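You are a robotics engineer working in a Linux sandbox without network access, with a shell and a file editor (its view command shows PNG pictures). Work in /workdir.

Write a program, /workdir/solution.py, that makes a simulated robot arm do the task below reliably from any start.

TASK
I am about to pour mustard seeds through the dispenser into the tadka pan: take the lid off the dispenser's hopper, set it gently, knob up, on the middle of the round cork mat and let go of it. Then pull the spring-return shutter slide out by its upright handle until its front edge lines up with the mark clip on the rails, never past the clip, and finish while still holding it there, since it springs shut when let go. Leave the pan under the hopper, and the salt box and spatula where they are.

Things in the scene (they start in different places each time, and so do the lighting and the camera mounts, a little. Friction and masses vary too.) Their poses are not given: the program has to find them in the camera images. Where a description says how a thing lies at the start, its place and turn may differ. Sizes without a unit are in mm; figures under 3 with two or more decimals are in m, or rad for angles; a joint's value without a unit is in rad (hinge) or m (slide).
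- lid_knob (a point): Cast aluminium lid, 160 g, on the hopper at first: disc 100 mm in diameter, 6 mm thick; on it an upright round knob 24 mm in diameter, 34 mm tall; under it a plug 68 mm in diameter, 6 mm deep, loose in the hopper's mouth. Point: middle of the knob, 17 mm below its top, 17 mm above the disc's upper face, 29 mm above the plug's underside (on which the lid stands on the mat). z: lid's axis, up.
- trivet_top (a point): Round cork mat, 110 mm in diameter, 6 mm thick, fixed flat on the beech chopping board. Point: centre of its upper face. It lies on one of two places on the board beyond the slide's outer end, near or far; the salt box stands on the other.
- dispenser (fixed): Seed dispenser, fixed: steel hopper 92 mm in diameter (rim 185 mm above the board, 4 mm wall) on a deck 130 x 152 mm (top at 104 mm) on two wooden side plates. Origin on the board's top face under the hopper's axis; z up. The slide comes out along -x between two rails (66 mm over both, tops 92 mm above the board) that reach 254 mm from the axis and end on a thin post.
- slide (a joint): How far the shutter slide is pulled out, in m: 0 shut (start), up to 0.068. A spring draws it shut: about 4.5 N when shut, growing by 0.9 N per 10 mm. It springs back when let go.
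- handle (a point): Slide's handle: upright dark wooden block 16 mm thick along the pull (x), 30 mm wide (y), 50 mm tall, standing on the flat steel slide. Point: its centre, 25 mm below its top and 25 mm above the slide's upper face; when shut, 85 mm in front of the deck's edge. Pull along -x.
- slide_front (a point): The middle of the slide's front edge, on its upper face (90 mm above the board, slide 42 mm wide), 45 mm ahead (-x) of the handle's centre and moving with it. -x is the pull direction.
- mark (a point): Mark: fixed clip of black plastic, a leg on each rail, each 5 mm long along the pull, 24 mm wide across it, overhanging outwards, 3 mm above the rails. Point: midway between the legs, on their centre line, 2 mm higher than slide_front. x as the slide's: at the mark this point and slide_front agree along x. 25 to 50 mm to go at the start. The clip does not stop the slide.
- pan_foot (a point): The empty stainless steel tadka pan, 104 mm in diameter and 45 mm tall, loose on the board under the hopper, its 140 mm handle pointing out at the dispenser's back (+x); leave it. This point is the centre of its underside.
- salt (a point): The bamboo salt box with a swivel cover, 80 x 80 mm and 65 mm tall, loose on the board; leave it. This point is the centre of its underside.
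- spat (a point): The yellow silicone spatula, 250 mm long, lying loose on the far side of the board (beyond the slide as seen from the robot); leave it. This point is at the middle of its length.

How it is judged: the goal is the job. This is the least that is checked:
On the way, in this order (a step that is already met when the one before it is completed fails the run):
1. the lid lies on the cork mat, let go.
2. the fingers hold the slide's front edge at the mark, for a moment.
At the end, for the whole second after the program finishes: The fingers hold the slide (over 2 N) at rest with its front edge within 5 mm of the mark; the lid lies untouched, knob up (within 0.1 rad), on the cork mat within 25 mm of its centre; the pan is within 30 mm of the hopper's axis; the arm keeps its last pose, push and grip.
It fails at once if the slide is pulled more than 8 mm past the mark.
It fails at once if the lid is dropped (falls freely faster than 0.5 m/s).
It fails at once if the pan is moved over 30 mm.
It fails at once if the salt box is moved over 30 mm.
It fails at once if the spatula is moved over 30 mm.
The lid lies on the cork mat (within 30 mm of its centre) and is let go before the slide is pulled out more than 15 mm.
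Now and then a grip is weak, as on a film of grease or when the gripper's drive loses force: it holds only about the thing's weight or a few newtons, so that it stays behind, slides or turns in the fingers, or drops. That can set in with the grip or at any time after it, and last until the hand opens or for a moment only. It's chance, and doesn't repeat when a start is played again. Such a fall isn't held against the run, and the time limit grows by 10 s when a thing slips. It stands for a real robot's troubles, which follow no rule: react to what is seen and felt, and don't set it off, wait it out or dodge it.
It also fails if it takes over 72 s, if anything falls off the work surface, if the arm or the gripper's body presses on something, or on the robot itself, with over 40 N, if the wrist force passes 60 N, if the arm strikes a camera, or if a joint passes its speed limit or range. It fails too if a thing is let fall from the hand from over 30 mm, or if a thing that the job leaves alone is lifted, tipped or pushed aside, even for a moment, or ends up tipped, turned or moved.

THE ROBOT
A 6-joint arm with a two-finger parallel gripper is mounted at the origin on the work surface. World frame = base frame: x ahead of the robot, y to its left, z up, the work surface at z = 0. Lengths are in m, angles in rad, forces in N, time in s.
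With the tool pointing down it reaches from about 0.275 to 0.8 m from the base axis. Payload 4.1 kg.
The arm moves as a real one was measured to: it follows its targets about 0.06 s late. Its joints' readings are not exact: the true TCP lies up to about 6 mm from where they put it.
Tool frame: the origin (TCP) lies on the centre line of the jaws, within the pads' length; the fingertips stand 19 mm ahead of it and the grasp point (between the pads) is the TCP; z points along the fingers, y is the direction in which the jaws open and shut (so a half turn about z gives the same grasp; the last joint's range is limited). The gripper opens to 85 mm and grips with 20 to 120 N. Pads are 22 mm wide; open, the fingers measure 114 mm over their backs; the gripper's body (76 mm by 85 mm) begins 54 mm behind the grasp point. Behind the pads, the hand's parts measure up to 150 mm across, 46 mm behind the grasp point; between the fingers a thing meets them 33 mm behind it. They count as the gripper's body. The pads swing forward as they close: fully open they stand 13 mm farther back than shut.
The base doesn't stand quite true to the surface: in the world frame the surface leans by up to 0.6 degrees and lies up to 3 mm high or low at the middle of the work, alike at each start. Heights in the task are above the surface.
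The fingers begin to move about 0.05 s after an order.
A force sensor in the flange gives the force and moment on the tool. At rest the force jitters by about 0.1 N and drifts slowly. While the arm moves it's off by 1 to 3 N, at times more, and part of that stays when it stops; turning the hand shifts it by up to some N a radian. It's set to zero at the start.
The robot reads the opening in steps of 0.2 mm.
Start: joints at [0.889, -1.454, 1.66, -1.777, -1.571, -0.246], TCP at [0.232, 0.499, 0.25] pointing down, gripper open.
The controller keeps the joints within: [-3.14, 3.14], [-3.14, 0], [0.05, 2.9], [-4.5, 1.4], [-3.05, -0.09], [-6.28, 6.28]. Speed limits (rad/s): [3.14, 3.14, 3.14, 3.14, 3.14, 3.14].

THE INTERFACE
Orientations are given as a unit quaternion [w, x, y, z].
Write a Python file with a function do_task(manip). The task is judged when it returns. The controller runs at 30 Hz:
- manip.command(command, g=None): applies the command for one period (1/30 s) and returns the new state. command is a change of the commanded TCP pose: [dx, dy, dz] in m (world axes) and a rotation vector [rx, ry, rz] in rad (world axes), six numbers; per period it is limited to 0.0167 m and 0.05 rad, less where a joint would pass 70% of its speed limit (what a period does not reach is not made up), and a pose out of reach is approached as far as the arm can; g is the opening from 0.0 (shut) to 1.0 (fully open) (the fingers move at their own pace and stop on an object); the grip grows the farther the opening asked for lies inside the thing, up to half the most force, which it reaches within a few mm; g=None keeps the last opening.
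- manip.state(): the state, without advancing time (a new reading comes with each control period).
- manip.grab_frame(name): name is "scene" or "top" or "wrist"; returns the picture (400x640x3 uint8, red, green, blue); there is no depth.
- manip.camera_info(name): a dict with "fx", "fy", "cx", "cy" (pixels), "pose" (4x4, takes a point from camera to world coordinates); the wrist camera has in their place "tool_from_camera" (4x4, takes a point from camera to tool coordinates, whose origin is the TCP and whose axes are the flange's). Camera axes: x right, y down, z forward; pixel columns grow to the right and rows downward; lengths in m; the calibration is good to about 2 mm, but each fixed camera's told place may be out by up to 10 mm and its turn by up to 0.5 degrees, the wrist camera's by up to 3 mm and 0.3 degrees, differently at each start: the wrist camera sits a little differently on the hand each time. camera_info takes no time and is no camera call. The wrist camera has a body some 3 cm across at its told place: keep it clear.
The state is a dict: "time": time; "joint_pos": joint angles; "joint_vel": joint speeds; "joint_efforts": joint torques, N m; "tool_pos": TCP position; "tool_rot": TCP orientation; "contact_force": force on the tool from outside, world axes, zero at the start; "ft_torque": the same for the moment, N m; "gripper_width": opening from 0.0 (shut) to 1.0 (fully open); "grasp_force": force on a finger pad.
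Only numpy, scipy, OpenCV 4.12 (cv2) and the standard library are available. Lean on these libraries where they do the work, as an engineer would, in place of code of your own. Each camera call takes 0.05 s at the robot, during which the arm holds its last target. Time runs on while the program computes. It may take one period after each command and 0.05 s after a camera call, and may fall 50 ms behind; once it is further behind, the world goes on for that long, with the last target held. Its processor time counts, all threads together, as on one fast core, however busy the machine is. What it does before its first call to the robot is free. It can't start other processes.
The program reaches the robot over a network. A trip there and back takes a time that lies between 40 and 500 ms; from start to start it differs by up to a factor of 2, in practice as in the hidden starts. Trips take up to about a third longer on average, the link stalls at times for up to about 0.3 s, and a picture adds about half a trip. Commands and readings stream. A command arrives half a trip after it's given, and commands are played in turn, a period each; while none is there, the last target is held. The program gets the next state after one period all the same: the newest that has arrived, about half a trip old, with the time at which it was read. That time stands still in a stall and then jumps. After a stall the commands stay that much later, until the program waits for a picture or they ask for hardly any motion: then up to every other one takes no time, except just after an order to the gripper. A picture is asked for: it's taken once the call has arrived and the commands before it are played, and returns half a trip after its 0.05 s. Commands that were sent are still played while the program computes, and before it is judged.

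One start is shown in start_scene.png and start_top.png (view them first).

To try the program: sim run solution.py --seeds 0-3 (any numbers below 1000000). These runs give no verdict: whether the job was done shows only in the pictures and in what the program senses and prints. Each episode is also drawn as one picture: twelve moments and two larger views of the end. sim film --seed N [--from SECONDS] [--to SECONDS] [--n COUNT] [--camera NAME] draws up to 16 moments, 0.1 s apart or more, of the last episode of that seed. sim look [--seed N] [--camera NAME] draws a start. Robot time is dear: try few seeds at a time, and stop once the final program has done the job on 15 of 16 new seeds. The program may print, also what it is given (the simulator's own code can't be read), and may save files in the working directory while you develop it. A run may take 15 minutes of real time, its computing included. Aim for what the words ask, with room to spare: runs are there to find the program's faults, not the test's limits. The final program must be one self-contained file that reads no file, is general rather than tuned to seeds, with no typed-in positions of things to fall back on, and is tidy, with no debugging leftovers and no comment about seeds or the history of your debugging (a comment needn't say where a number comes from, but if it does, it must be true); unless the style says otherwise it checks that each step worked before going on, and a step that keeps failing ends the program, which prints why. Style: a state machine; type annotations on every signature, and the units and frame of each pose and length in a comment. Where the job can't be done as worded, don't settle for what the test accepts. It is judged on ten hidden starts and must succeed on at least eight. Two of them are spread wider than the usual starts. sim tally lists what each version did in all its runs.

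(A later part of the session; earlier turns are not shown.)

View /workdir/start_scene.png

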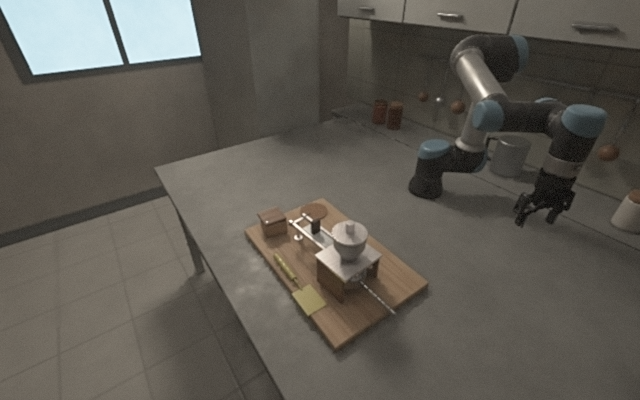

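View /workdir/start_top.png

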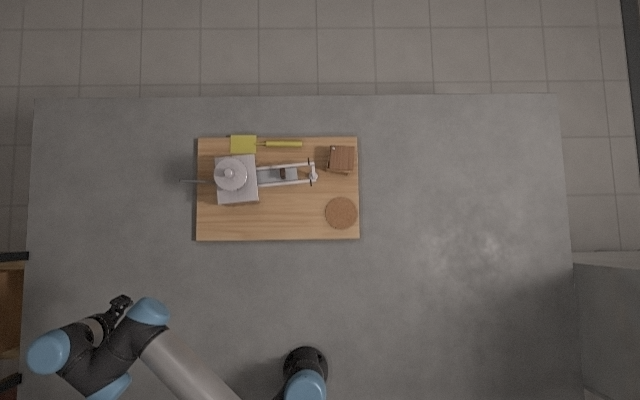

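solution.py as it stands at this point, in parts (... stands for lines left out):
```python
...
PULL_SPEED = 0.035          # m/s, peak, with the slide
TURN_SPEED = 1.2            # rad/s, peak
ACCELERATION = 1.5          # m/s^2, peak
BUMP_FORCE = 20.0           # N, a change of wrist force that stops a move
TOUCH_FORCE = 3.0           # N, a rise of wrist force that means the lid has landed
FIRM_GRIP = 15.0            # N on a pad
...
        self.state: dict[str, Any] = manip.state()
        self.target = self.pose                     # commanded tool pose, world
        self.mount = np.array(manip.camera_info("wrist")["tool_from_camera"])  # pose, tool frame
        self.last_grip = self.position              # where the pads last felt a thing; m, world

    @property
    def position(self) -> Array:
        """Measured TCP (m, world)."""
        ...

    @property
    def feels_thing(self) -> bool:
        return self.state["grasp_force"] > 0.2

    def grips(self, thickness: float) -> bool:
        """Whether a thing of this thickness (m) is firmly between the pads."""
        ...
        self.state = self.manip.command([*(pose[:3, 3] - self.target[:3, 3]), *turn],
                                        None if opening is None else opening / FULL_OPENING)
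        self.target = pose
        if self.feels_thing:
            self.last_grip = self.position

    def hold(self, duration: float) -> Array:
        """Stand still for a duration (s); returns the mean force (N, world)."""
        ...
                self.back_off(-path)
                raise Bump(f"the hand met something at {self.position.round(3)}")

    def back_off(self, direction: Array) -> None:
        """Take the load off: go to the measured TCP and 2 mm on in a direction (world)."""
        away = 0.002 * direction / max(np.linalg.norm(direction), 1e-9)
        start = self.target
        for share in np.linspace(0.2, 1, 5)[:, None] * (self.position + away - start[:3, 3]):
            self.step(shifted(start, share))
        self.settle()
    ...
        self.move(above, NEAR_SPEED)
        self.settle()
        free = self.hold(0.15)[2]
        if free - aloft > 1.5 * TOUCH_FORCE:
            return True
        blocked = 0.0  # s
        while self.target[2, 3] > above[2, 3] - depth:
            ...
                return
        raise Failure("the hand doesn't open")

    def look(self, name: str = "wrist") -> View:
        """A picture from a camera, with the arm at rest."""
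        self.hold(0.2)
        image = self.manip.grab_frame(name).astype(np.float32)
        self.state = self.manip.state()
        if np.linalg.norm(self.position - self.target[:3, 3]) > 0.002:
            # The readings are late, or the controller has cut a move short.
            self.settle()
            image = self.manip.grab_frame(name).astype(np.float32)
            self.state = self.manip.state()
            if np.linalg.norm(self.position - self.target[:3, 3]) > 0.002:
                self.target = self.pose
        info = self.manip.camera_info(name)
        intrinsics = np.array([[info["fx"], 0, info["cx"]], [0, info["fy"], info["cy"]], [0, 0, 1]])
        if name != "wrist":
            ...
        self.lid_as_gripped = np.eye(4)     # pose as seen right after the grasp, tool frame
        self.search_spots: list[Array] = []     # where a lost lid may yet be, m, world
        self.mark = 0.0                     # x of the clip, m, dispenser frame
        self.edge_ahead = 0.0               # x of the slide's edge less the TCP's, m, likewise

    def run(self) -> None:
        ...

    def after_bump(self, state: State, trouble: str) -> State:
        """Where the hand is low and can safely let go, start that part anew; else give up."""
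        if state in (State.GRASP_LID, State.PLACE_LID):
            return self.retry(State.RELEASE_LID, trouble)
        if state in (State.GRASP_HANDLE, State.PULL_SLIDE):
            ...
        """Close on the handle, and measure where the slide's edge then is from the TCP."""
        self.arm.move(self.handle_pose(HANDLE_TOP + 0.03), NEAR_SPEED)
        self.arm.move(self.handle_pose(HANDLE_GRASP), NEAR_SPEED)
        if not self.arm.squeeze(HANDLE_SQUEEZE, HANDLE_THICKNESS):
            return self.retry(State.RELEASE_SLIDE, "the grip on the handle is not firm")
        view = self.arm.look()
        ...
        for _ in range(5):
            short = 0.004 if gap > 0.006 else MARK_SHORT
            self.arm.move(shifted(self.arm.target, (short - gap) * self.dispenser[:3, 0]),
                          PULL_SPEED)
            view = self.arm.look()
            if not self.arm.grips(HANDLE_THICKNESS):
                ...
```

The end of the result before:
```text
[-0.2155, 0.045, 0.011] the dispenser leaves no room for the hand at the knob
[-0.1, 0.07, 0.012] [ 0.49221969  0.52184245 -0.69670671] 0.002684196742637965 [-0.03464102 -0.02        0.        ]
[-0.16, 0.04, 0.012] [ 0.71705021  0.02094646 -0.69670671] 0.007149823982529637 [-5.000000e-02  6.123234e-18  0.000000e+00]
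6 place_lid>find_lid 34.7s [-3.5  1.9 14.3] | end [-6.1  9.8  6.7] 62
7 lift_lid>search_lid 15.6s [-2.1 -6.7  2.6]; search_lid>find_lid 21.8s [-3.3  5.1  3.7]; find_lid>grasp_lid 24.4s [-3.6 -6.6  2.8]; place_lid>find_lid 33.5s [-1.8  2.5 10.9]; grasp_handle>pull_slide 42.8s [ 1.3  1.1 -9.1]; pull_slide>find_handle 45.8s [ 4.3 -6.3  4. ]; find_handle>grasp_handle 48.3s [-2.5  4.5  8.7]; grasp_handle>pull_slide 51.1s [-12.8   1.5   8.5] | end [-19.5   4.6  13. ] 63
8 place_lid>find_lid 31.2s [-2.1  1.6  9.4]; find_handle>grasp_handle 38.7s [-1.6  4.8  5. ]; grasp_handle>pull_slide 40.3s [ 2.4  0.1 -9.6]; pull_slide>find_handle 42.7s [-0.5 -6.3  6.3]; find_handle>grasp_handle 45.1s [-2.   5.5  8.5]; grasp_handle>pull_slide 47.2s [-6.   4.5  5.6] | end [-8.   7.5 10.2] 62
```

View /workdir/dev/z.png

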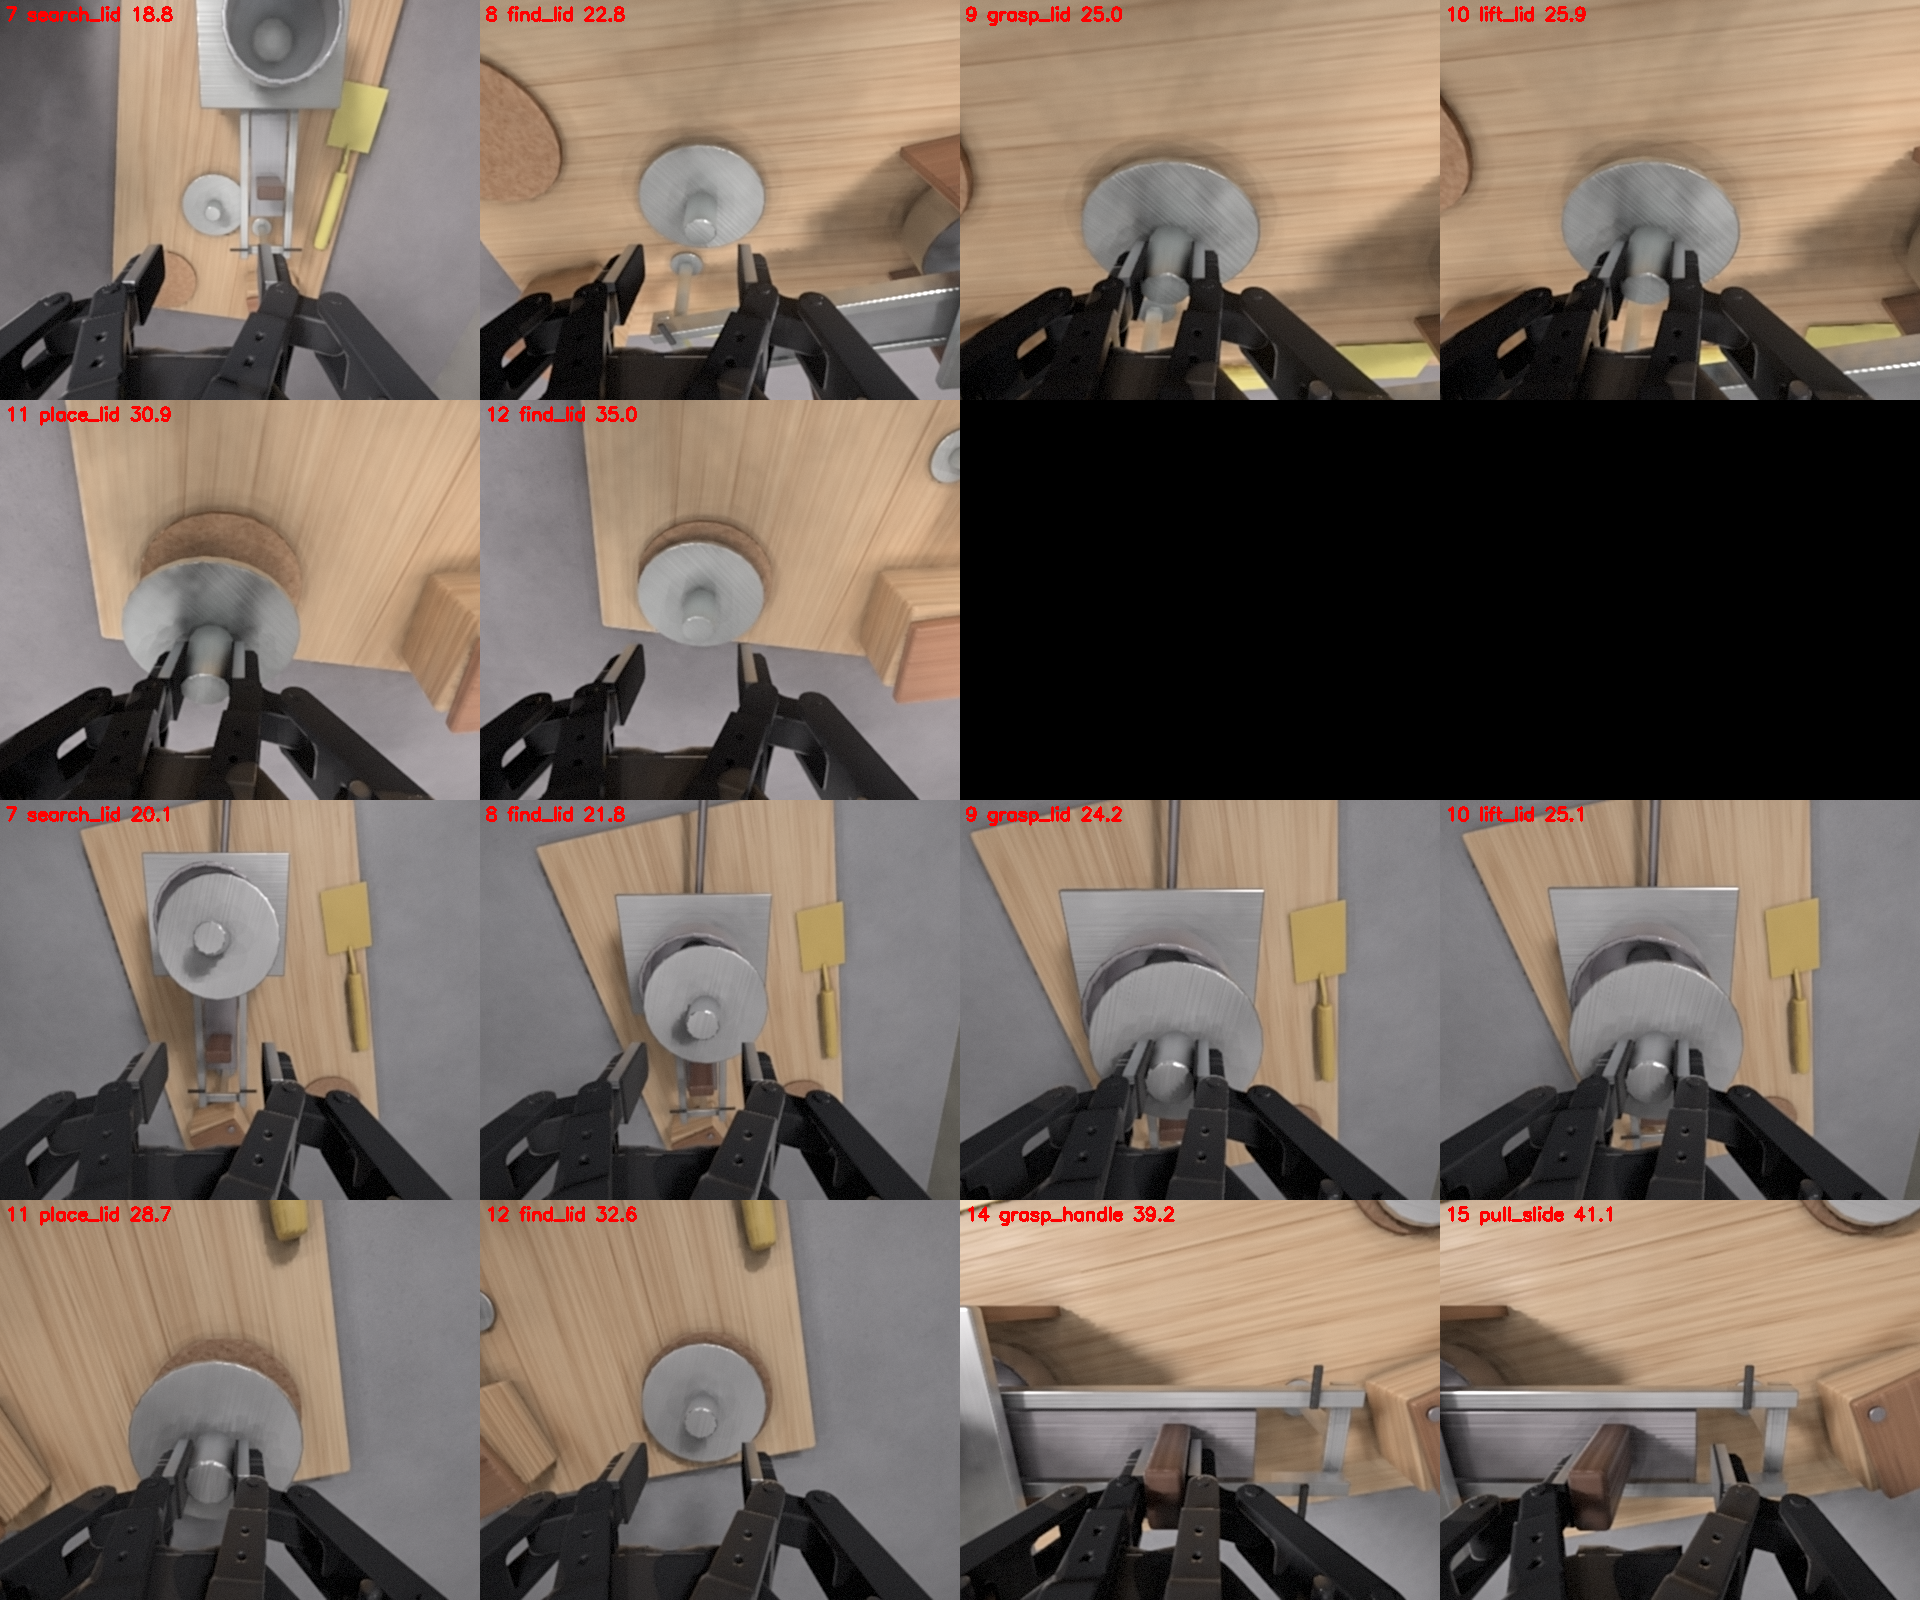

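```bash
cd /workdir; python3 - <<'E'
exec(open('/workdir/dev/ed.py').read())
between('    def move(','    def back_off(','''    def move(self, goal: Array, speed: float = TRAVEL_SPEED, opening: float | None = None,
             unloaded: Array | None = None) -> None:
        """Minimum-jerk straight move to a tool pose (world) at a peak speed (m/s); opening in m.

        Given the force read when unloaded (N, world), the hand yields to loads across its path.
        """
        start, rotation, force = self.target[:3, 3], rotation_of(self.target), self.force
        path, turn = goal[:3, 3] - start, (rotation_of(goal) * rotation.inv()).as_rotvec()
        length, angle = np.linalg.norm(path), np.linalg.norm(turn)
        heading = path / max(length, 1e-9)
        duration = max(1.875 * length / speed, 1.875 * angle / TURN_SPEED,
                       np.sqrt(5.8 * length / ACCELERATION), PERIOD)
        for t in np.linspace(0, 1, int(np.ceil(duration / PERIOD)) + 1)[1:]:
            if unloaded is not None:
                load = self.force - unloaded
                start = start + YIELDING * PERIOD * (load - (load @ heading) * heading)
            share = t ** 3 * (10 - 15 * t + 6 * t * t)
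            self.step(make_pose(start + share * path,
                                Rotation.from_rotvec(share * turn) * rotation), opening)
            if np.linalg.norm(self.force - force) > BUMP_FORCE:
                self.back_off(-0.002 * heading)
                raise Bump(f"the hand met something at {self.position.round(3)}")

''')
between('    def back_off(','        start = self.target\n','''    def back_off(self, away: Array) -> None:
        """Take the load off: go to the measured TCP, and on by a small offset (m, world)."""
''')
rep('''BUMP_FORCE = 20.0 ''','''YIELDING = 0.0001           # m/s per N of side load; slow enough to be stable over the link
BUMP_FORCE = 20.0 ''')
rep('''                          PULL_SPEED)''','''                          PULL_SPEED, unloaded=self.unloaded)''')
rep('''        if not self.arm.squeeze(HANDLE_SQUEEZE''','''        self.arm.settle()
        self.unloaded = self.arm.hold(0.1)
        if not self.arm.squeeze(HANDLE_SQUEEZE''')
rep('''        self.edge_ahead = 0.0 ''','''        self.unloaded = np.zeros(3)         # force read just before gripping the handle, N, world
        self.edge_ahead = 0.0 ''')
rep('''        if free - aloft > 1.5 * TOUCH_FORCE:
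''','''        if free - aloft > 1.5 * TOUCH_FORCE and self.position[2] > above[2, 3]:
''')
rep('''        return self.state["grasp_force"] > 0.2
''','''        """Whether the pads have felt anything in the last 0.3 s."""
        return self.state["time"] - self.last_grip_time < 0.3
''')
rep('''        if self.feels_thing:
            self.last_grip = self.position
''','''        self.note_grip()

    def note_grip(self) -> None:
        if self.state["grasp_force"] > 0.2:
            self.last_grip, self.last_grip_time = self.position, self.state["time"]
''')
rep('''felt a thing; m, world
''','''felt a thing; m, world
        self.last_grip_time = -np.inf               # and when, s
''')
between('    def look(','        info = self.manip.camera_info(name)','''    def look(self, name: str = "wrist") -> View:
        """A picture from a camera, with the arm at rest."""
        self.hold(0.2)
        for _ in range(2):
            image = self.manip.grab_frame(name).astype(np.float32)
            self.state = self.manip.state()
            self.note_grip()
            if np.linalg.norm(self.position - self.target[:3, 3]) < 0.002:
                break
            self.settle()
        else:
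            self.target = self.pose  # the controller has cut a move short
''')
rep("if state in (State.GRASP_LID, State.PLACE_LID):","if state in (State.GRASP_LID, State.LIFT_LID, State.PLACE_LID):")
save()
E
awk 'length>100{print FILENAME": "FNR": "length}' solution.py; sed -n '1,260p' solution.py
```

```bash
cd /workdir; sed -n '/^class Arm/,$p' solution.py
```

```text
solution.py: 171: 102
solution.py: 845: 103
"""Set the dispenser's lid on the cork mat, then hold the shutter slide at the mark.

Units are m, rad, N and s; "px" marks pixels. A pose is a 4x4 matrix that takes points from a
thing's own frame to the world frame, unless a comment names another one. The frames:
  world      the robot's base: x ahead, y left, z up
  tool       at the TCP: z along the fingers, y along the jaws' travel, the camera towards +x
  dispenser  on the board under the hopper's axis: z up, the slide comes out along -x
  lid        at the centre of the disc's upper face: z along the knob
An outline is a 2xNx3 array of N points on a thing's edges and their tangents, in its own frame.
"""

from __future__ import annotations

from collections import Counter
from dataclasses import dataclass
from enum import Enum, auto
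from itertools import product
from typing import Any, Callable, Iterable, Sequence

import cv2
import numpy as np
from numpy.typing import ArrayLike
from scipy.ndimage import gaussian_filter1d
from scipy.optimize import least_squares
from scipy.spatial.transform import Rotation

Array = np.ndarray

# Robot.
PERIOD = 1 / 30             # s
FULL_OPENING = 0.085        # m between the pads
WORK_OPENING = 0.050        # m between the pads, to pass over the knob or the handle
REACH = 0.80                # m from the base axis
VIEW_REACH = 0.72           # m from the base axis, the farthest that pictures are taken from
TRAVEL_SPEED = 0.40         # m/s, peak
CARRY_SPEED = 0.35          # m/s, peak, with the lid
NEAR_SPEED = 0.08           # m/s, peak, close to things
PULL_SPEED = 0.035          # m/s, peak, with the slide
TURN_SPEED = 1.2            # rad/s, peak
ACCELERATION = 1.5          # m/s^2, peak
YIELDING = 0.0001           # m/s per N of side load; slow enough to be stable over the link
BUMP_FORCE = 20.0           # N, a change of wrist force that stops a move
TOUCH_FORCE = 3.0           # N, a rise of wrist force that means the lid has landed
FIRM_GRIP = 15.0            # N on a pad
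UP = np.array([0.0, 0.0, 1.0])  # world

# Lid and mat, m; heights in the lid frame.
LID_RADIUS = 0.050
LID_BOTTOM = -0.012
KNOB_RADIUS = 0.012
KNOB_TOP = 0.034
KNOB_GRASP = 0.027          # the TCP's height; leaves the fingertips 8 mm above the disc
LIFT = 0.018                # the lid is first lifted this much, to see that it comes along
STAND_OFF = 0.070           # the lid is looked at from this far behind the grasp
KNOB_SQUEEZE = 0.0223       # opening asked for on the knob
MAT_RADIUS = 0.055
MAT_TOP = 0.006             # above the board
OVER_MAT = 0.035            # the lid is carried to this much above its place
MAT_TOLERANCE = 0.010       # between the centres of lid and mat
LEVEL = 0.08                # rad, a smaller tilt counts as upright
STEEPEST = 0.85             # rad, the most tilt of a lid that is taken, and of the hand
HAND_LEANS = (0, -0.3, 0.3, -0.55, 0.55, -0.8, 0.8)  # rad, on the knob, about the jaws' axis

# Dispenser, m, dispenser frame.
BOARD_GUESS = 0.02          # world z of a usual chopping board, until the wrist camera measures it
DECK_X, DECK_Y, DECK_Z = 0.065, 0.076, 0.104
HOPPER_RADIUS, HOPPER_Z = 0.046, 0.185
LID_SEAT = 0.191            # height of the lid's frame on the hopper
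RAIL_END, RAIL_INNER, RAIL_OUTER, RAIL_Z = -0.254, 0.023, 0.033, 0.092
EDGE_X, SLIDE_Z = -0.195, 0.090         # the slide's front edge, shut
HANDLE_X, HANDLE_TOP = -0.150, 0.140    # shut
HANDLE_THICKNESS = 0.016
HANDLE_GRASP = 0.120        # the TCP's height; leaves the fingertips 11 mm above the slide
HANDLE_SQUEEZE = 0.012      # opening asked for on the handle
CLIP_LENGTH, CLIP_OUTER, CLIP_Z = 0.005, 0.047, 0.095
MARK_SHORT = 0.0005         # the edge is aimed this much short of the clip's centre line
MARK_TOLERANCE = 0.0007

# Vision.
METAL_WARMTH = 0.08         # see warmth(): parts the lid's colour from the mat's
NEAR_SUPPORT = 0.5          # see lid_support(): needed where the lid is expected
WIDE_SUPPORT = 0.7          # needed in a wide search, which meets more look-alikes

# Heights of the TCP above the board, m.
OVER_ALL = 0.29             # clears the lid on the hopper
OVER_SLIDE = 0.21           # clears the handle, also with the lid in the hand

# Boxes around the deck, hopper, rails, post, clip and handle:
# lowest and highest corner, m, dispenser frame.
OBSTACLES = np.array([
    [[-DECK_X, -DECK_Y, 0], [DECK_X, DECK_Y, DECK_Z]],
    [[-HOPPER_RADIUS, -HOPPER_RADIUS, 0], [HOPPER_RADIUS, HOPPER_RADIUS, HOPPER_Z]],
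    [[RAIL_END, -RAIL_OUTER, RAIL_Z - 0.016], [0, RAIL_OUTER, RAIL_Z]],
    [[RAIL_END, -0.012, 0], [RAIL_END + 0.022, 0.012, RAIL_Z]],
    [[RAIL_END, -CLIP_OUTER, RAIL_Z - 0.01], [EDGE_X - 0.02, CLIP_OUTER, CLIP_Z]],
    [[HANDLE_X - 0.008, -0.015, SLIDE_Z], [HANDLE_X + 0.008, 0.015, HANDLE_TOP]],
])
# Spheres that stand for the half-open hand and its camera: x, y, z, radius, m, tool frame.
HAND = np.array(
    [[0, side * y, z, r] for side in (-1, 1)
     for y, z, r in ((0.030, 0.005, 0.012), (0.036, -0.018, 0.017), (0.052, -0.050, 0.023))]
    + [[x, y, z, 0.026] for x in (-0.017, 0.017) for y in (-0.02, 0.02) for z in (-0.078, -0.11)]
    + [[0.078, 0.017, -0.124, 0.022]]
)


class Failure(Exception):
    """The job can't go on; the message says why."""


class Bump(Exception):
    """A move was stopped by a force that shouldn't be there."""


# ---------------------------------------------------------------------------------- geometry

def make_pose(position: ArrayLike, rotation: Rotation | None = None) -> Array:
    """Pose from a position (m) and a rotation, both in the parent frame."""
    pose = np.eye(4)
    pose[:3, 3] = position
    if rotation is not None:
        pose[:3, :3] = rotation.as_matrix()
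    return pose


def rotation_of(pose: Array) -> Rotation:
    return Rotation.from_matrix(pose[:3, :3])


def transform(pose: Array, points: ArrayLike) -> Array:
    """Points (m) of the pose's own frame, in its parent frame."""
    return np.asarray(points) @ pose[:3, :3].T + pose[:3, 3]


def shifted(pose: Array, offset: ArrayLike) -> Array:
    """The pose moved by an offset (m, parent frame)."""
    return make_pose(offset) @ pose


def yawed_pose(p: Array) -> Array:
    """Upright pose from x, y, z (m) and yaw (rad), parent frame."""
    return make_pose(p[:3], Rotation.from_euler("z", p[3]))


def tilted_pose(p: Array) -> Array:
    """Pose from x, y, z (m) and a rotation vector's x and y (rad), parent frame."""
    return make_pose(p[:3], Rotation.from_rotvec([p[3], p[4], 0.0]))


def yaw_of(pose: Array) -> float:
    """Heading of the pose's x axis (rad, world)."""
    return float(np.arctan2(pose[1, 0], pose[0, 0]))


def tilt_of(pose: Array) -> float:
    """Angle (rad) between the z axes of the pose and its parent frame."""
    return float(np.arccos(np.clip(pose[2, 2], -1, 1)))


def pointing_down(position: ArrayLike, yaw: float) -> Array:
    """Tool pose at a position (m), the fingers along -z and the camera towards yaw (rad)."""
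    return make_pose(position, Rotation.from_euler("xz", [np.pi, yaw]))


def backed_off(tool: Array, distance: float) -> Array:
    """A tool pose (world) drawn back along its fingers by a distance (m)."""
    return shifted(tool, -distance * tool[:3, 2])


def clearance(poses: Sequence[Array], spheres: Array, dispenser: Array) -> float:
    """Least distance (m) from the dispenser of a thing made of spheres, at any of its world poses."""
    to_dispenser = np.linalg.inv(dispenser)
    centres = np.vstack([transform(to_dispenser @ pose, spheres[:, :3]) for pose in poses])[:, None]
    nearest = np.clip(centres, OBSTACLES[:, 0], OBSTACLES[:, 1])
    distances = np.linalg.norm(centres - nearest, axis=2).min(axis=1)
    return float((distances - np.tile(spheres[:, 3], len(poses))).min())


def knob_grasp(lid: Array, dispenser: Array, leans: Sequence[float]) -> Array:
    """World pose of the tool on the knob of a lid at a world pose.

    The hand is kept clear of the dispenser on its way in and out; as far as that allows, it
    leans least about the jaws' axis (leans, rad) and heads along the dispenser's x.
    """
    options = []
    for lean, turn in product(leans, np.radians(np.arange(-180, 180, 15))):
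        grasp = (lid @ pointing_down(KNOB_GRASP * UP, yaw_of(dispenser) - yaw_of(lid) + turn)
                 @ tilted_pose(np.array([0, 0, 0, 0, lean])))
        hover = backed_off(grasp, STAND_OFF)
        way = [grasp, backed_off(grasp, STAND_OFF / 2), hover, shifted(grasp, LIFT * UP),
               shifted(hover, 0.05 * UP), shifted(hover, 0.1 * UP)]
        room = clearance(way, HAND, dispenser)
        if room > 0.002 and tilt_of(grasp) > np.pi - STEEPEST:
            options.append((min(room, 0.015) - 0.001 * abs(turn) - 0.012 * abs(lean), grasp))
    if not options:
        raise Failure("the dispenser leaves no room for the hand at the knob")
    return max(options, key=lambda option: option[0])[1]


def side_step(lid: Array, tool: Array, dispenser: Array) -> Array:
    """Shortest level move (m, world) after which lid and tool (world poses) can rise freely."""
    rim = np.c_[circle(LID_RADIUS - 0.003, -0.003, 24)[0], np.full(24, 0.003)]  # spheres, lid frame
    steps = [np.zeros(3)] + [step for radius in np.arange(0.01, 0.081, 0.01)
                             for step in circle(radius, 0, 12)[0]]
    for step in steps:
        way = [step + rise * UP for rise in np.arange(0, 0.19, 0.01)]
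        if all(clearance([shifted(pose, offset) for offset in way], spheres, dispenser) > 0.006
               for pose, spheres in ((lid, rim), (tool, HAND))):
            return step
    return steps[0]


def circle(radius: float, z: float, count: int) -> Array:
    """Outline of a circle about the z axis; radius and z in m."""
    angle = np.linspace(0, 2 * np.pi, count, endpoint=False)
    cos, sin, zero = np.cos(angle), np.sin(angle), np.zeros(count)
    return np.stack([np.c_[radius * cos, radius * sin, zero + z], np.c_[-sin, cos, zero]])


def line(start: Sequence[float], end: Sequence[float], count: int) -> Array:
    """Outline of a straight edge between two points (m)."""
    along = np.subtract(end, start)
    return np.stack([np.linspace(start, end, count), [along / np.linalg.norm(along)] * count])


# Outlines; the rims of the lid are slightly bevelled.
RIM_POINTS = 80
LID_OUTLINE = np.hstack([circle(LID_RADIUS - 0.0003, 0, RIM_POINTS),
                         circle(KNOB_RADIUS - 0.0011, KNOB_TOP, 32)])
MAT_OUTLINE = circle(MAT_RADIUS, 0, 90)
DISPENSER_OUTLINE = np.hstack(
    [line([-0.075, side * y, RAIL_Z], [-0.235, side * y, RAIL_Z], 24)
     for side in (-1, 1) for y in (RAIL_INNER, RAIL_OUTER)]
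    + [line([RAIL_END, side * 0.025, RAIL_Z], [RAIL_END, side * 0.031, RAIL_Z], 6)
       for side in (-1, 1)]
    + [line([-0.06, side * DECK_Y, DECK_Z], [0.06, side * DECK_Y, DECK_Z], 24) for side in (-1, 1)]
    + [line([-DECK_X, -0.07, DECK_Z], [-DECK_X, 0.07, DECK_Z], 30),
       line([EDGE_X, -0.017, SLIDE_Z], [EDGE_X, 0.017, SLIDE_Z], 20)]
)
# The tips of the fully open pads as the wrist camera sees them, tool frame.
PAD_OUTLINE = np.hstack([
    line([x0, side * y0, z0], [x1, side * y1, z1], 14) for side in (-1, 1)
    for (x0, y0, z0), (x1, y1, z1) in (
        ((0.009, 0.0425, 0.0015), (-0.008, 0.0425, 0.0015)),
        ((-0.011, 0.0425, -0.0025), (-0.011, 0.0425, -0.0195)),
        ((0.011, 0.0435, 0.0015), (0.011, 0.0485, 0.0015)))
])


# ------------------------------------------------------------------------------------ vision

@dataclass(frozen=True)
class View:
    """A picture, and where it was taken from."""

    image: Array                # red, green, blue, float32
    intrinsics: Array           # 3x3, px
    camera: Array               # pose, world
    tool: Array | None = None   # pose, world, if the hand is in the picture
    opening: float = 0.0        # m between the pads
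```

```text
class Arm:
    """Smooth moves, gripping and pictures over the delayed link."""

    def __init__(self, manip: Any) -> None:
        self.manip = manip
        self.state: dict[str, Any] = manip.state()
        self.target = self.pose                     # commanded tool pose, world
        self.mount = np.array(manip.camera_info("wrist")["tool_from_camera"])  # pose, tool frame
        self.last_grip = self.position              # where the pads last felt a thing; m, world
        self.last_grip_time = -np.inf               # and when, s

    @property
    def position(self) -> Array:
        """Measured TCP (m, world)."""
        return np.array(self.state["tool_pos"])

    @property
    def pose(self) -> Array:
        """Measured tool pose, world."""
        return make_pose(self.position,
                         Rotation.from_quat(self.state["tool_rot"], scalar_first=True))

    @property
    def force(self) -> Array:
        """Force on the tool (N, world)."""
        return np.array(self.state["contact_force"])

    @property
    def opening(self) -> float:
        """Distance between the pads (m)."""
        return self.state["gripper_width"] * FULL_OPENING

    @property
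    def feels_thing(self) -> bool:
        """Whether the pads have felt anything in the last 0.3 s."""
        return self.state["time"] - self.last_grip_time < 0.3

    def grips(self, thickness: float) -> bool:
        """Whether a thing of this thickness (m) is firmly between the pads."""
        return self.state["grasp_force"] > FIRM_GRIP and abs(self.opening - thickness) < 0.0025

    def step(self, pose: Array, opening: float | None = None) -> None:
        """Command a nearby tool pose (world) and an opening (m) for one period."""
        turn = (rotation_of(pose) * rotation_of(self.target).inv()).as_rotvec()
        self.state = self.manip.command([*(pose[:3, 3] - self.target[:3, 3]), *turn],
                                        None if opening is None else opening / FULL_OPENING)
        self.target = pose
        self.note_grip()

    def note_grip(self) -> None:
        if self.state["grasp_force"] > 0.2:
            self.last_grip, self.last_grip_time = self.position, self.state["time"]

    def hold(self, duration: float) -> Array:
        """Stand still for a duration (s); returns the mean force (N, world)."""
        forces = []
        for _ in range(round(duration / PERIOD)):
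            self.step(self.target)
            forces.append(self.force)
        return np.mean(forces, axis=0)

    def settle(self) -> None:
        """Wait until the readings show the arm at rest at its target, for up to 1.5 s."""
        for _ in range(round(1.5 / PERIOD)):
            self.step(self.target)
            if (np.linalg.norm(self.position - self.target[:3, 3]) < 0.001
                    and np.abs(self.state["joint_vel"]).max() < 0.012):
                return

    def move(self, goal: Array, speed: float = TRAVEL_SPEED, opening: float | None = None,
             unloaded: Array | None = None) -> None:
        """Minimum-jerk straight move to a tool pose (world) at a peak speed (m/s); opening in m.

        Given the force read when unloaded (N, world), the hand yields to loads across its path.
        """
        start, rotation, force = self.target[:3, 3], rotation_of(self.target), self.force
        path, turn = goal[:3, 3] - start, (rotation_of(goal) * rotation.inv()).as_rotvec()
        length, angle = np.linalg.norm(path), np.linalg.norm(turn)
        heading = path / max(length, 1e-9)
        duration = max(1.875 * length / speed, 1.875 * angle / TURN_SPEED,
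                       np.sqrt(5.8 * length / ACCELERATION), PERIOD)
        for t in np.linspace(0, 1, int(np.ceil(duration / PERIOD)) + 1)[1:]:
            if unloaded is not None:
                load = self.force - unloaded
                start = start + YIELDING * PERIOD * (load - (load @ heading) * heading)
            share = t ** 3 * (10 - 15 * t + 6 * t * t)
            self.step(make_pose(start + share * path,
                                Rotation.from_rotvec(share * turn) * rotation), opening)
            if np.linalg.norm(self.force - force) > BUMP_FORCE:
                self.back_off(-0.002 * heading)
                raise Bump(f"the hand met something at {self.position.round(3)}")

    def back_off(self, away: Array) -> None:
        """Take the load off: go to the measured TCP, and on by a small offset (m, world)."""
        start = self.target
        for share in np.linspace(0.2, 1, 5)[:, None] * (self.position + away - start[:3, 3]):
            self.step(shifted(start, share))
        self.settle()

    def travel(self, goal: Array, height: float) -> None:
        """Go to a tool pose (world), crossing over at no less than a height (m, world z)."""
        height = max(height, goal[2, 3])
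        if self.target[2, 3] < height - 0.015:
            self.move(shifted(self.target, (height - self.target[2, 3]) * UP))
        self.move(shifted(goal, (height - goal[2, 3]) * UP), opening=WORK_OPENING)
        self.move(goal)

    def touch_down(self, above: Array, depth: float) -> bool:
        """Go down to a tool pose (world), then creep up to depth (m) lower until contact is felt.

        While creeping, the target never leads the delayed reading by more than a little, which
        bounds the force however slow the link is.
        """
        lead, speed = 0.0008, 0.006  # m, m/s
        aloft = self.hold(0.1)[2]
        self.move(above, NEAR_SPEED)
        self.settle()
        free = self.hold(0.15)[2]
        if free - aloft > 1.5 * TOUCH_FORCE and self.position[2] > above[2, 3]:
            return True
        blocked = 0.0  # s
        while self.target[2, 3] > above[2, 3] - depth:
            if self.force[2] - free > TOUCH_FORCE:
                self.settle()
                if self.hold(0.15)[2] - free > 0.7 * TOUCH_FORCE:
                    return True
            allowed = self.target[2, 3] - (self.position[2] - lead)
            blocked = blocked + PERIOD if allowed < 0.0001 else 0.0
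            if blocked > 1.5:
                return True
            self.step(shifted(self.target, -np.clip(allowed, 0, speed * PERIOD) * UP))
        return False

    def squeeze(self, opening: float, thickness: float) -> bool:
        """Close to an opening on a thing of a thickness (both m); whether the grip is firm."""
        firm = 0
        for _ in range(round(2.0 / PERIOD)):
            self.step(self.target, opening)
            firm = firm + 1 if self.grips(thickness) else 0
            if firm == 4:
                return True
        return False

    def release(self) -> None:
        """Open the hand to its working opening."""
        for _ in range(round(3.0 / PERIOD)):
            self.step(self.target, WORK_OPENING)
            if self.opening > WORK_OPENING - 0.004:
                return
        raise Failure("the hand doesn't open")

    def look(self, name: str = "wrist") -> View:
        """A picture from a camera, with the arm at rest."""
        self.hold(0.2)
        for _ in range(2):
            image = self.manip.grab_frame(name).astype(np.float32)
            self.state = self.manip.state()
            self.note_grip()
            if np.linalg.norm(self.position - self.target[:3, 3]) < 0.002:
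                break
            self.settle()
        else:
            self.target = self.pose  # the controller has cut a move short
        info = self.manip.camera_info(name)
        intrinsics = np.array([[info["fx"], 0, info["cx"]], [0, info["fy"], info["cy"]], [0, 0, 1]])
        if name != "wrist":
            return View(image, intrinsics, np.array(info["pose"]))
        return View(image, intrinsics, self.pose @ self.mount, self.pose, self.opening)


# --------------------------------------------------------------------------------------- job

class State(Enum):
    CALIBRATE = auto()
    SURVEY = auto()
    FIND_DISPENSER = auto()
    FIND_MAT = auto()
    FIND_LID = auto()
    SEARCH_LID = auto()
    GRASP_LID = auto()
    LIFT_LID = auto()
    CARRY_LID = auto()
    PLACE_LID = auto()
    RELEASE_LID = auto()
    FIND_HANDLE = auto()
    GRASP_HANDLE = auto()
    PULL_SLIDE = auto()
    RELEASE_SLIDE = auto()
    DONE = auto()


class Job:
    """The state machine: a method for each state, which checks its work and names the next."""

    MOST_TRIES = 6  # of any one state

    def __init__(self, manip: Any) -> None:
        self.arm = Arm(manip)
        self.trouble = ""                   # what last went wrong
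        self.dispenser = np.eye(4)          # pose, world
        self.mat_candidates: list[Array] = []   # centres, m, world
        self.mat = np.zeros(3)              # centre of its upper face, m, world
        self.lid = np.eye(4)                # pose where it last stood, world
        self.lid_in_hand = np.eye(4)        # pose as planned for the grasp, tool frame
        self.lid_as_gripped = np.eye(4)     # pose as seen right after the grasp, tool frame
        self.search_spots: list[Array] = []     # where a lost lid may yet be, m, world
        self.mark = 0.0                     # x of the clip, m, dispenser frame
        self.unloaded = np.zeros(3)         # force read just before gripping the handle, N, world
        self.edge_ahead = 0.0               # x of the slide's edge less the TCP's, m, likewise

    def run(self) -> None:
        state, tries = State.CALIBRATE, Counter()
        while state is not State.DONE:
            tries[state] += 1
            if tries[state] > self.MOST_TRIES:
                raise Failure(f"{state.name} keeps failing: {self.trouble}")
            print(f"{self.arm.state['time']:5.1f} s  {state.name}")
            try:
                state = getattr(self, state.name.lower())()
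            except Bump as bump:
                state = self.after_bump(state, str(bump))

    def retry(self, state: State, trouble: str) -> State:
        """Note what went wrong, and go on from the given state."""
        self.trouble = trouble
        print(f"         {trouble}")
        return state

    def after_bump(self, state: State, trouble: str) -> State:
        """Where the hand is low and can safely let go, start that part anew; else give up."""
        if state in (State.GRASP_LID, State.LIFT_LID, State.PLACE_LID):
            return self.retry(State.RELEASE_LID, trouble)
        if state in (State.GRASP_HANDLE, State.PULL_SLIDE):
            return self.retry(State.RELEASE_SLIDE, trouble)
        raise Failure(f"{state.name}: {trouble}")

    def above_board(self, height: float) -> float:
        """World z of a height above the board (both m)."""
        return float(self.dispenser[2, 3] + height)

    def view_of(self, point: Array, height: float, crossing: float) -> View:
        """Wrist picture of a world point; the TCP's height, and on the way, in m over the board."""
        spot = point[:2] - 0.04 * self.dispenser[:2, 0]
        spot *= min(1.0, VIEW_REACH / np.linalg.norm(spot))
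        self.arm.travel(pointing_down([*spot, self.above_board(height)], yaw_of(self.dispenser)),
                        self.above_board(crossing))
        return self.arm.look()

    def lost_lid(self, spot: Array, trouble: str) -> State:
        """Search for the lid around a spot (m, world) first, then along the way it is carried."""
        if not self.search_spots:
            self.search_spots = [spot, transform(self.dispenser, [HANDLE_X, 0, 0]), self.mat,
                                 self.dispenser[:3, 3]]
        return self.retry(State.SEARCH_LID, trouble)

    def go_above_lid(self) -> None:
        """Bring the hand to where it can see the lid closely, in line with its grasp."""
        hover = backed_off(knob_grasp(self.lid, self.dispenser, HAND_LEANS), STAND_OFF)
        self.arm.travel(hover, self.above_board(OVER_ALL))

    def handle_pose(self, height: float) -> Array:
        """World pose of the tool over the shut handle, at a height (m) above the board.

        The jaws close along the pull, so that a finger stands behind the handle. They are centred
        3 mm ahead of it: closing then draws the slide out a little and never against its stop.
        """
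        return self.dispenser @ pointing_down([HANDLE_X - 0.003, 0, height], -np.pi / 2)

    def tcp_x(self) -> float:
        """Measured x of the TCP (m, dispenser frame)."""
        return float(transform(np.linalg.inv(self.dispenser), self.arm.position)[0])

    def see_held_lid(self) -> Array | None:
        """Pose (tool frame) of the lid in the hand, also if it has slid or turned there."""
        view = self.arm.look()
        slips = [make_pose([0, 0, slid], Rotation.from_euler("y", turned))
                 for turned, slid in product((0, -0.25, 0.25), (0, 0.008, 0.016, 0.024))]
        lid = fit_lid(view, [view.tool @ slip @ self.lid_in_hand for slip in slips], NEAR_SUPPORT)
        return None if lid is None else np.linalg.inv(view.tool) @ lid

    def slid(self, held: Array) -> float:
        """How far (m) the lid seen at a pose (tool frame) has slid out since it was gripped.

        The camera judges its distance a few mm wrong, so only the change is trusted.
        """
        return max(0.0, held[2, 3] - self.lid_as_gripped[2, 3])

    def set_lid_down(self, held: Array, margin: float) -> None:
        """Lower the lid, seen at a pose (tool frame), to self.lid; by feel for the last margin (m)."""
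        turned = tilt_of(np.linalg.inv(self.lid_as_gripped) @ held) > LEVEL
        in_hand = make_pose([*held[:2, 3], self.lid_in_hand[2, 3] + self.slid(held)],
                            rotation_of(held if turned else self.lid_in_hand))
        spin = yaw_of(np.linalg.inv(self.lid) @ self.arm.target @ in_hand)  # rad, about the knob
        goal = self.lid @ yawed_pose(np.array([0, 0, 0, spin])) @ np.linalg.inv(in_hand)
        margin = min(margin, self.arm.target[2, 3] - goal[2, 3])
        if not self.arm.touch_down(shifted(goal, margin * UP), margin + 0.008):
            print("         no landing was felt: the lid is sliding in the fingers or gone")

    def calibrate(self) -> State:
        """Correct the wrist camera's told place by where it sees the open pads."""
        seen = self.arm.look()
        view = View(seen.image, seen.intrinsics, self.arm.mount)  # the tool frame as its world
        fits = [fit_outline(view, PAD_OUTLINE, make_pose, [x, y, 0], [0.005, 0.005, 0.002])
                for x, y in product((-0.004, 0, 0.004), (-0.003, 0, 0.003))]
        best = max(fits, key=Fit.support)
        if best.support() < 0.4 or np.abs(best.pose[:3, 3]).max() > 0.008:
            print("         the pads are not seen clearly; the camera's told place is kept")
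        else:
            self.arm.mount = np.linalg.inv(best.pose) @ self.arm.mount
        return State.SURVEY

    def survey(self) -> State:
        """Find the dispenser, and what may be the mat, roughly with the top camera."""
        view = self.arm.look("top")
        board = find_board(view)
        score, self.dispenser = match_dispenser(view, board, 0.2,
                                                np.radians(np.arange(0, 360, 3)), 0.004)
        if score < 1.2:
            return self.retry(State.SURVEY, "the top camera shows no dispenser")
        beyond = transform(self.dispenser, [RAIL_END - 0.08, 0, MAT_TOP])
        plane = make_pose(beyond, rotation_of(self.dispenser))
        circles = sorted(find_circles(view, plane, 0.28, MAT_RADIUS, 8),
                         key=lambda found: 0.5 * grain(view, found[1], 0.003) - found[0])
        self.mat_candidates = [
            centre for _, centre in circles
            if (centre - beyond) @ plane[:3, 0] < 0.12 and np.hypot(*centre[:2]) < REACH + 0.05
            and face_warmth(view, make_pose(centre)) > METAL_WARMTH][:3]
        if not self.mat_candidates:
            return self.retry(State.SURVEY, "the top camera shows no cork mat")
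        return State.FIND_DISPENSER

    def find_dispenser(self) -> State:
        """Measure the dispenser's pose, and with it the board's height, with the wrist camera."""
        middle = transform(self.dispenser, [(RAIL_END + DECK_X) / 2, 0, 0])
        view = self.view_of(transform(self.dispenser, [-0.07, 0, 0]), 0.33, 0.33)
        yaws = yaw_of(self.dispenser) + np.radians(np.arange(-6, 7))
        _, guess = match_dispenser(view, middle, 0.04, yaws, 0.002)
        dispenser = fit_dispenser(view, guess)
        if dispenser is None:
            return self.retry(State.FIND_DISPENSER, "the wrist camera shows no dispenser")
        self.dispenser = dispenser
        self.lid = make_pose(transform(dispenser, LID_SEAT * UP))
        return State.FIND_MAT

    def find_mat(self) -> State:
        """Look closely at the likeliest candidate, and measure the mat if it is there."""
        guess = np.array([*self.mat_candidates[0][:2], self.above_board(MAT_TOP)])
        view = self.view_of(guess, 0.15, OVER_ALL)
        _, centre = find_circles(view, make_pose(guess), 0.04, MAT_RADIUS + 0.001, 1)[0]
        fit = fit_outline(view, MAT_OUTLINE,
                          lambda p: make_pose([*p[:2], guess[2]]) @ np.diag([p[2], p[2], 1, 1]),
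                          [*centre[:2], 1.02], [0.01, 0.01, 0.03])
        if fit.support() < 0.45 or grain(view, centre, 0.001) > 0.27:
            self.mat_candidates.append(self.mat_candidates.pop(0))
            return self.retry(State.FIND_MAT, "no cork mat is seen here")
        self.mat = fit.pose[:3, 3].copy()
        self.go_above_lid()
        return State.FIND_LID

    def find_lid(self) -> State:
        """From just above it, measure the lid, and see whether it stands on the mat."""
        view = self.arm.look()
        for leans in ([rotation_of(self.lid)], ANY_LEAN):
            lid = search_lid(view, self.lid[:3, 3], 0.03, np.arange(-0.012, 0.013, 0.006), leans,
                             self.dispenser, NEAR_SUPPORT)
            if lid is not None:
                break
        else:
            return self.lost_lid(self.lid[:3, 3], "the lid is not where it should be")
        self.lid = make_pose(lid[:3, 3]) if tilt_of(lid) < LEVEL else lid
        self.search_spots = []
        off_seat = lid[:3, 3] - transform(self.dispenser, LID_SEAT * UP)
        if tilt_of(lid) < LEVEL and np.linalg.norm(off_seat) < 0.015:
            # Seen this close, the seated lid is the best measure of the board's height.
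            self.dispenser = shifted(self.dispenser, off_seat[2] * UP)
            self.mat[2] = self.above_board(MAT_TOP)
        off_centre = np.linalg.norm(lid[:2, 3] - self.mat[:2])
        if tilt_of(lid) < LEVEL and off_centre < MAT_TOLERANCE:
            print(f"         the lid stands {1e3 * off_centre:.1f} mm from the mat's centre")
            return State.FIND_HANDLE
        return State.GRASP_LID

    def search_lid(self) -> State:
        """Look for the lost lid from high up, spot by spot, and go above it."""
        self.arm.release()
        while self.search_spots:
            spot = self.search_spots.pop(0)
            view = self.view_of(spot, 0.31, 0.31)
            lid = search_lid(view, np.array([*spot[:2], self.above_board(0)]), 0.16,
                             np.arange(-0.01, 0.21, 0.014), ANY_LEAN, self.dispenser, WIDE_SUPPORT)
            if lid is not None:
                self.lid = make_pose(lid[:3, 3]) if tilt_of(lid) < LEVEL else lid
                self.go_above_lid()
                return State.FIND_LID
        raise Failure("the lid is nowhere to be seen with its knob up")

    def grasp_lid(self) -> State:
        """Go down over the knob and close on it."""
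        grasp = knob_grasp(self.lid, self.dispenser, HAND_LEANS)
        if (rotation_of(grasp) * rotation_of(self.arm.target).inv()).magnitude() > 0.6:
            self.go_above_lid()
        self.arm.move(backed_off(grasp, 0.04), CARRY_SPEED)
        self.arm.move(grasp, NEAR_SPEED)
        self.lid_in_hand = np.linalg.inv(grasp) @ self.lid
        if not self.arm.squeeze(KNOB_SQUEEZE, 2 * KNOB_RADIUS):
            return self.retry(State.RELEASE_LID, "the grip on the knob is not firm")
        held = self.see_held_lid()
        if held is None:
            return self.retry(State.RELEASE_LID, "the lid is not seen in the hand")
        self.lid_as_gripped = held
        return State.LIFT_LID

    def lift_lid(self) -> State:
        """Lift the lid a little, and see that it came along; if it slips, put it back."""
        self.arm.move(shifted(self.arm.target, LIFT * UP), NEAR_SPEED)
        held = self.see_held_lid()
        if held is None:
            if self.arm.feels_thing:
                self.set_lid_down(self.lid_as_gripped, LIFT)
            return self.retry(State.RELEASE_LID, "the lid is no longer seen in the hand")
        slid = self.slid(held)
        if slid < 0.003 and self.arm.grips(2 * KNOB_RADIUS):
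            return State.CARRY_LID
        if slid < LIFT - 0.002 and self.arm.feels_thing:
            self.set_lid_down(held, 0.004)
        return self.retry(State.RELEASE_LID, f"the grip is weak; the lid slid {1e3 * slid:.0f} mm")

    def carry_lid(self) -> State:
        """Bring the lid over the mat, high enough that it may have slid without touching."""
        lean = np.arcsin(self.lid_in_hand[0, 2])  # rad, of the hand on the knob
        grasp = knob_grasp(make_pose(self.mat - LID_BOTTOM * UP), self.dispenser, [lean])
        hover = shifted(grasp, OVER_MAT * UP)
        step = side_step(self.arm.target @ self.lid_in_hand, self.arm.target, self.dispenser)
        self.arm.move(shifted(self.arm.target, step), NEAR_SPEED)
        start = self.arm.target
        height = max(start[2, 3], hover[2, 3])
        if np.linalg.norm(self.lid[:2, 3] - self.mat[:2]) > 0.04:
            height = max(height, self.above_board(OVER_SLIDE))
        for goal in (start, hover):
            self.arm.move(shifted(goal, (height - goal[2, 3]) * UP), CARRY_SPEED)
        if self.arm.feels_thing:
            self.arm.move(hover, CARRY_SPEED)
        if not self.arm.feels_thing:
            return self.lost_lid(self.arm.last_grip, "the lid fell on the way")
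        return State.PLACE_LID

    def place_lid(self) -> State:
        """See how the lid now sits in the hand, and set it level on the middle of the mat."""
        held = self.see_held_lid()
        self.lid = make_pose(self.mat - LID_BOTTOM * UP)
        if not self.arm.feels_thing:
            return self.lost_lid(self.mat, "the lid fell over the mat")
        if held is None:
            self.set_lid_down(self.lid_as_gripped, OVER_MAT)
        else:
            self.set_lid_down(held, 0.008 if self.slid(held) < 0.003 else 0.012)
        return State.RELEASE_LID

    def release_lid(self) -> State:
        """Let go, and draw back to where the lid can be seen."""
        self.arm.release()
        self.arm.move(backed_off(self.arm.target, STAND_OFF), CARRY_SPEED)
        return State.FIND_LID

    def find_handle(self) -> State:
        """From above the handle, measure the dispenser anew, and the mark on it."""
        self.arm.travel(self.handle_pose(0.18), self.above_board(OVER_SLIDE))
        view = self.arm.look()
        dispenser = fit_dispenser(view, self.dispenser)
        if dispenser is None:
            return self.retry(State.FIND_HANDLE, "the rails are not seen clearly")
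        mark, edge = find_mark(view, dispenser), find_edge(view, dispenser, EDGE_X)
        if mark is None or edge is None:
            return self.retry(State.FIND_HANDLE, "the clip or the shut slide is not seen")
        # Along the pull, the slide's own edge places the handle best.
        self.dispenser = dispenser @ make_pose([edge - EDGE_X, 0, 0])
        self.mark = mark - (edge - EDGE_X)
        return State.GRASP_HANDLE

    def grasp_handle(self) -> State:
        """Close on the handle, and measure where the slide's edge then is from the TCP."""
        self.arm.move(self.handle_pose(HANDLE_TOP + 0.03), NEAR_SPEED)
        self.arm.move(self.handle_pose(HANDLE_GRASP), NEAR_SPEED)
        self.arm.settle()
        self.unloaded = self.arm.hold(0.1)
        if not self.arm.squeeze(HANDLE_SQUEEZE, HANDLE_THICKNESS):
            return self.retry(State.RELEASE_SLIDE, "the grip on the handle is not firm")
        view = self.arm.look()
        edge = find_edge(view, self.dispenser, self.tcp_x() + EDGE_X - HANDLE_X)
        if edge is None or not self.arm.grips(HANDLE_THICKNESS):
            return self.retry(State.RELEASE_SLIDE, "the slide is not seen or felt in the hand")
        self.edge_ahead = edge - self.tcp_x()
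        return State.PULL_SLIDE

    def pull_slide(self) -> State:
        """Draw the edge up to the mark from the short side, looking at the clip at each stop."""
        gap = self.tcp_x() + self.edge_ahead - self.mark  # m still to go
        for _ in range(5):
            short = 0.004 if gap > 0.006 else MARK_SHORT
            self.arm.move(shifted(self.arm.target, (short - gap) * self.dispenser[:3, 0]),
                          PULL_SPEED, unloaded=self.unloaded)
            view = self.arm.look()
            if not self.arm.grips(HANDLE_THICKNESS):
                return self.retry(State.RELEASE_SLIDE, "the grip on the handle gave way")
            mark = find_mark(view, self.dispenser)
            if mark is None or abs(mark - self.mark) > 0.003:
                return self.retry(State.RELEASE_SLIDE, "the clip is not where it was seen")
            gap = self.tcp_x() + self.edge_ahead - mark
            if abs(gap - MARK_SHORT) < MARK_TOLERANCE:
                self.arm.hold(0.4)
                if not self.arm.grips(HANDLE_THICKNESS):
                    return self.retry(State.RELEASE_SLIDE, "the grip gave way at the mark")
                print(f"         the edge is held {1e3 * gap:.1f} mm short of the clip's middle")
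                return State.DONE
        return self.retry(State.RELEASE_SLIDE, "the edge doesn't come to rest at the mark")

    def release_slide(self) -> State:
        """Guide the slide shut, let go and rise, to take the handle afresh."""
        back = self.handle_pose(self.arm.target[2, 3] - self.above_board(0))
        self.arm.move(back, NEAR_SPEED)
        self.arm.release()
        return State.FIND_HANDLE


def do_task(manip: Any) -> None:
    cv2.setNumThreads(1)
    try:
        Job(manip).run()
    except Failure as failure:
        print(f"Stopped: {failure}")
```

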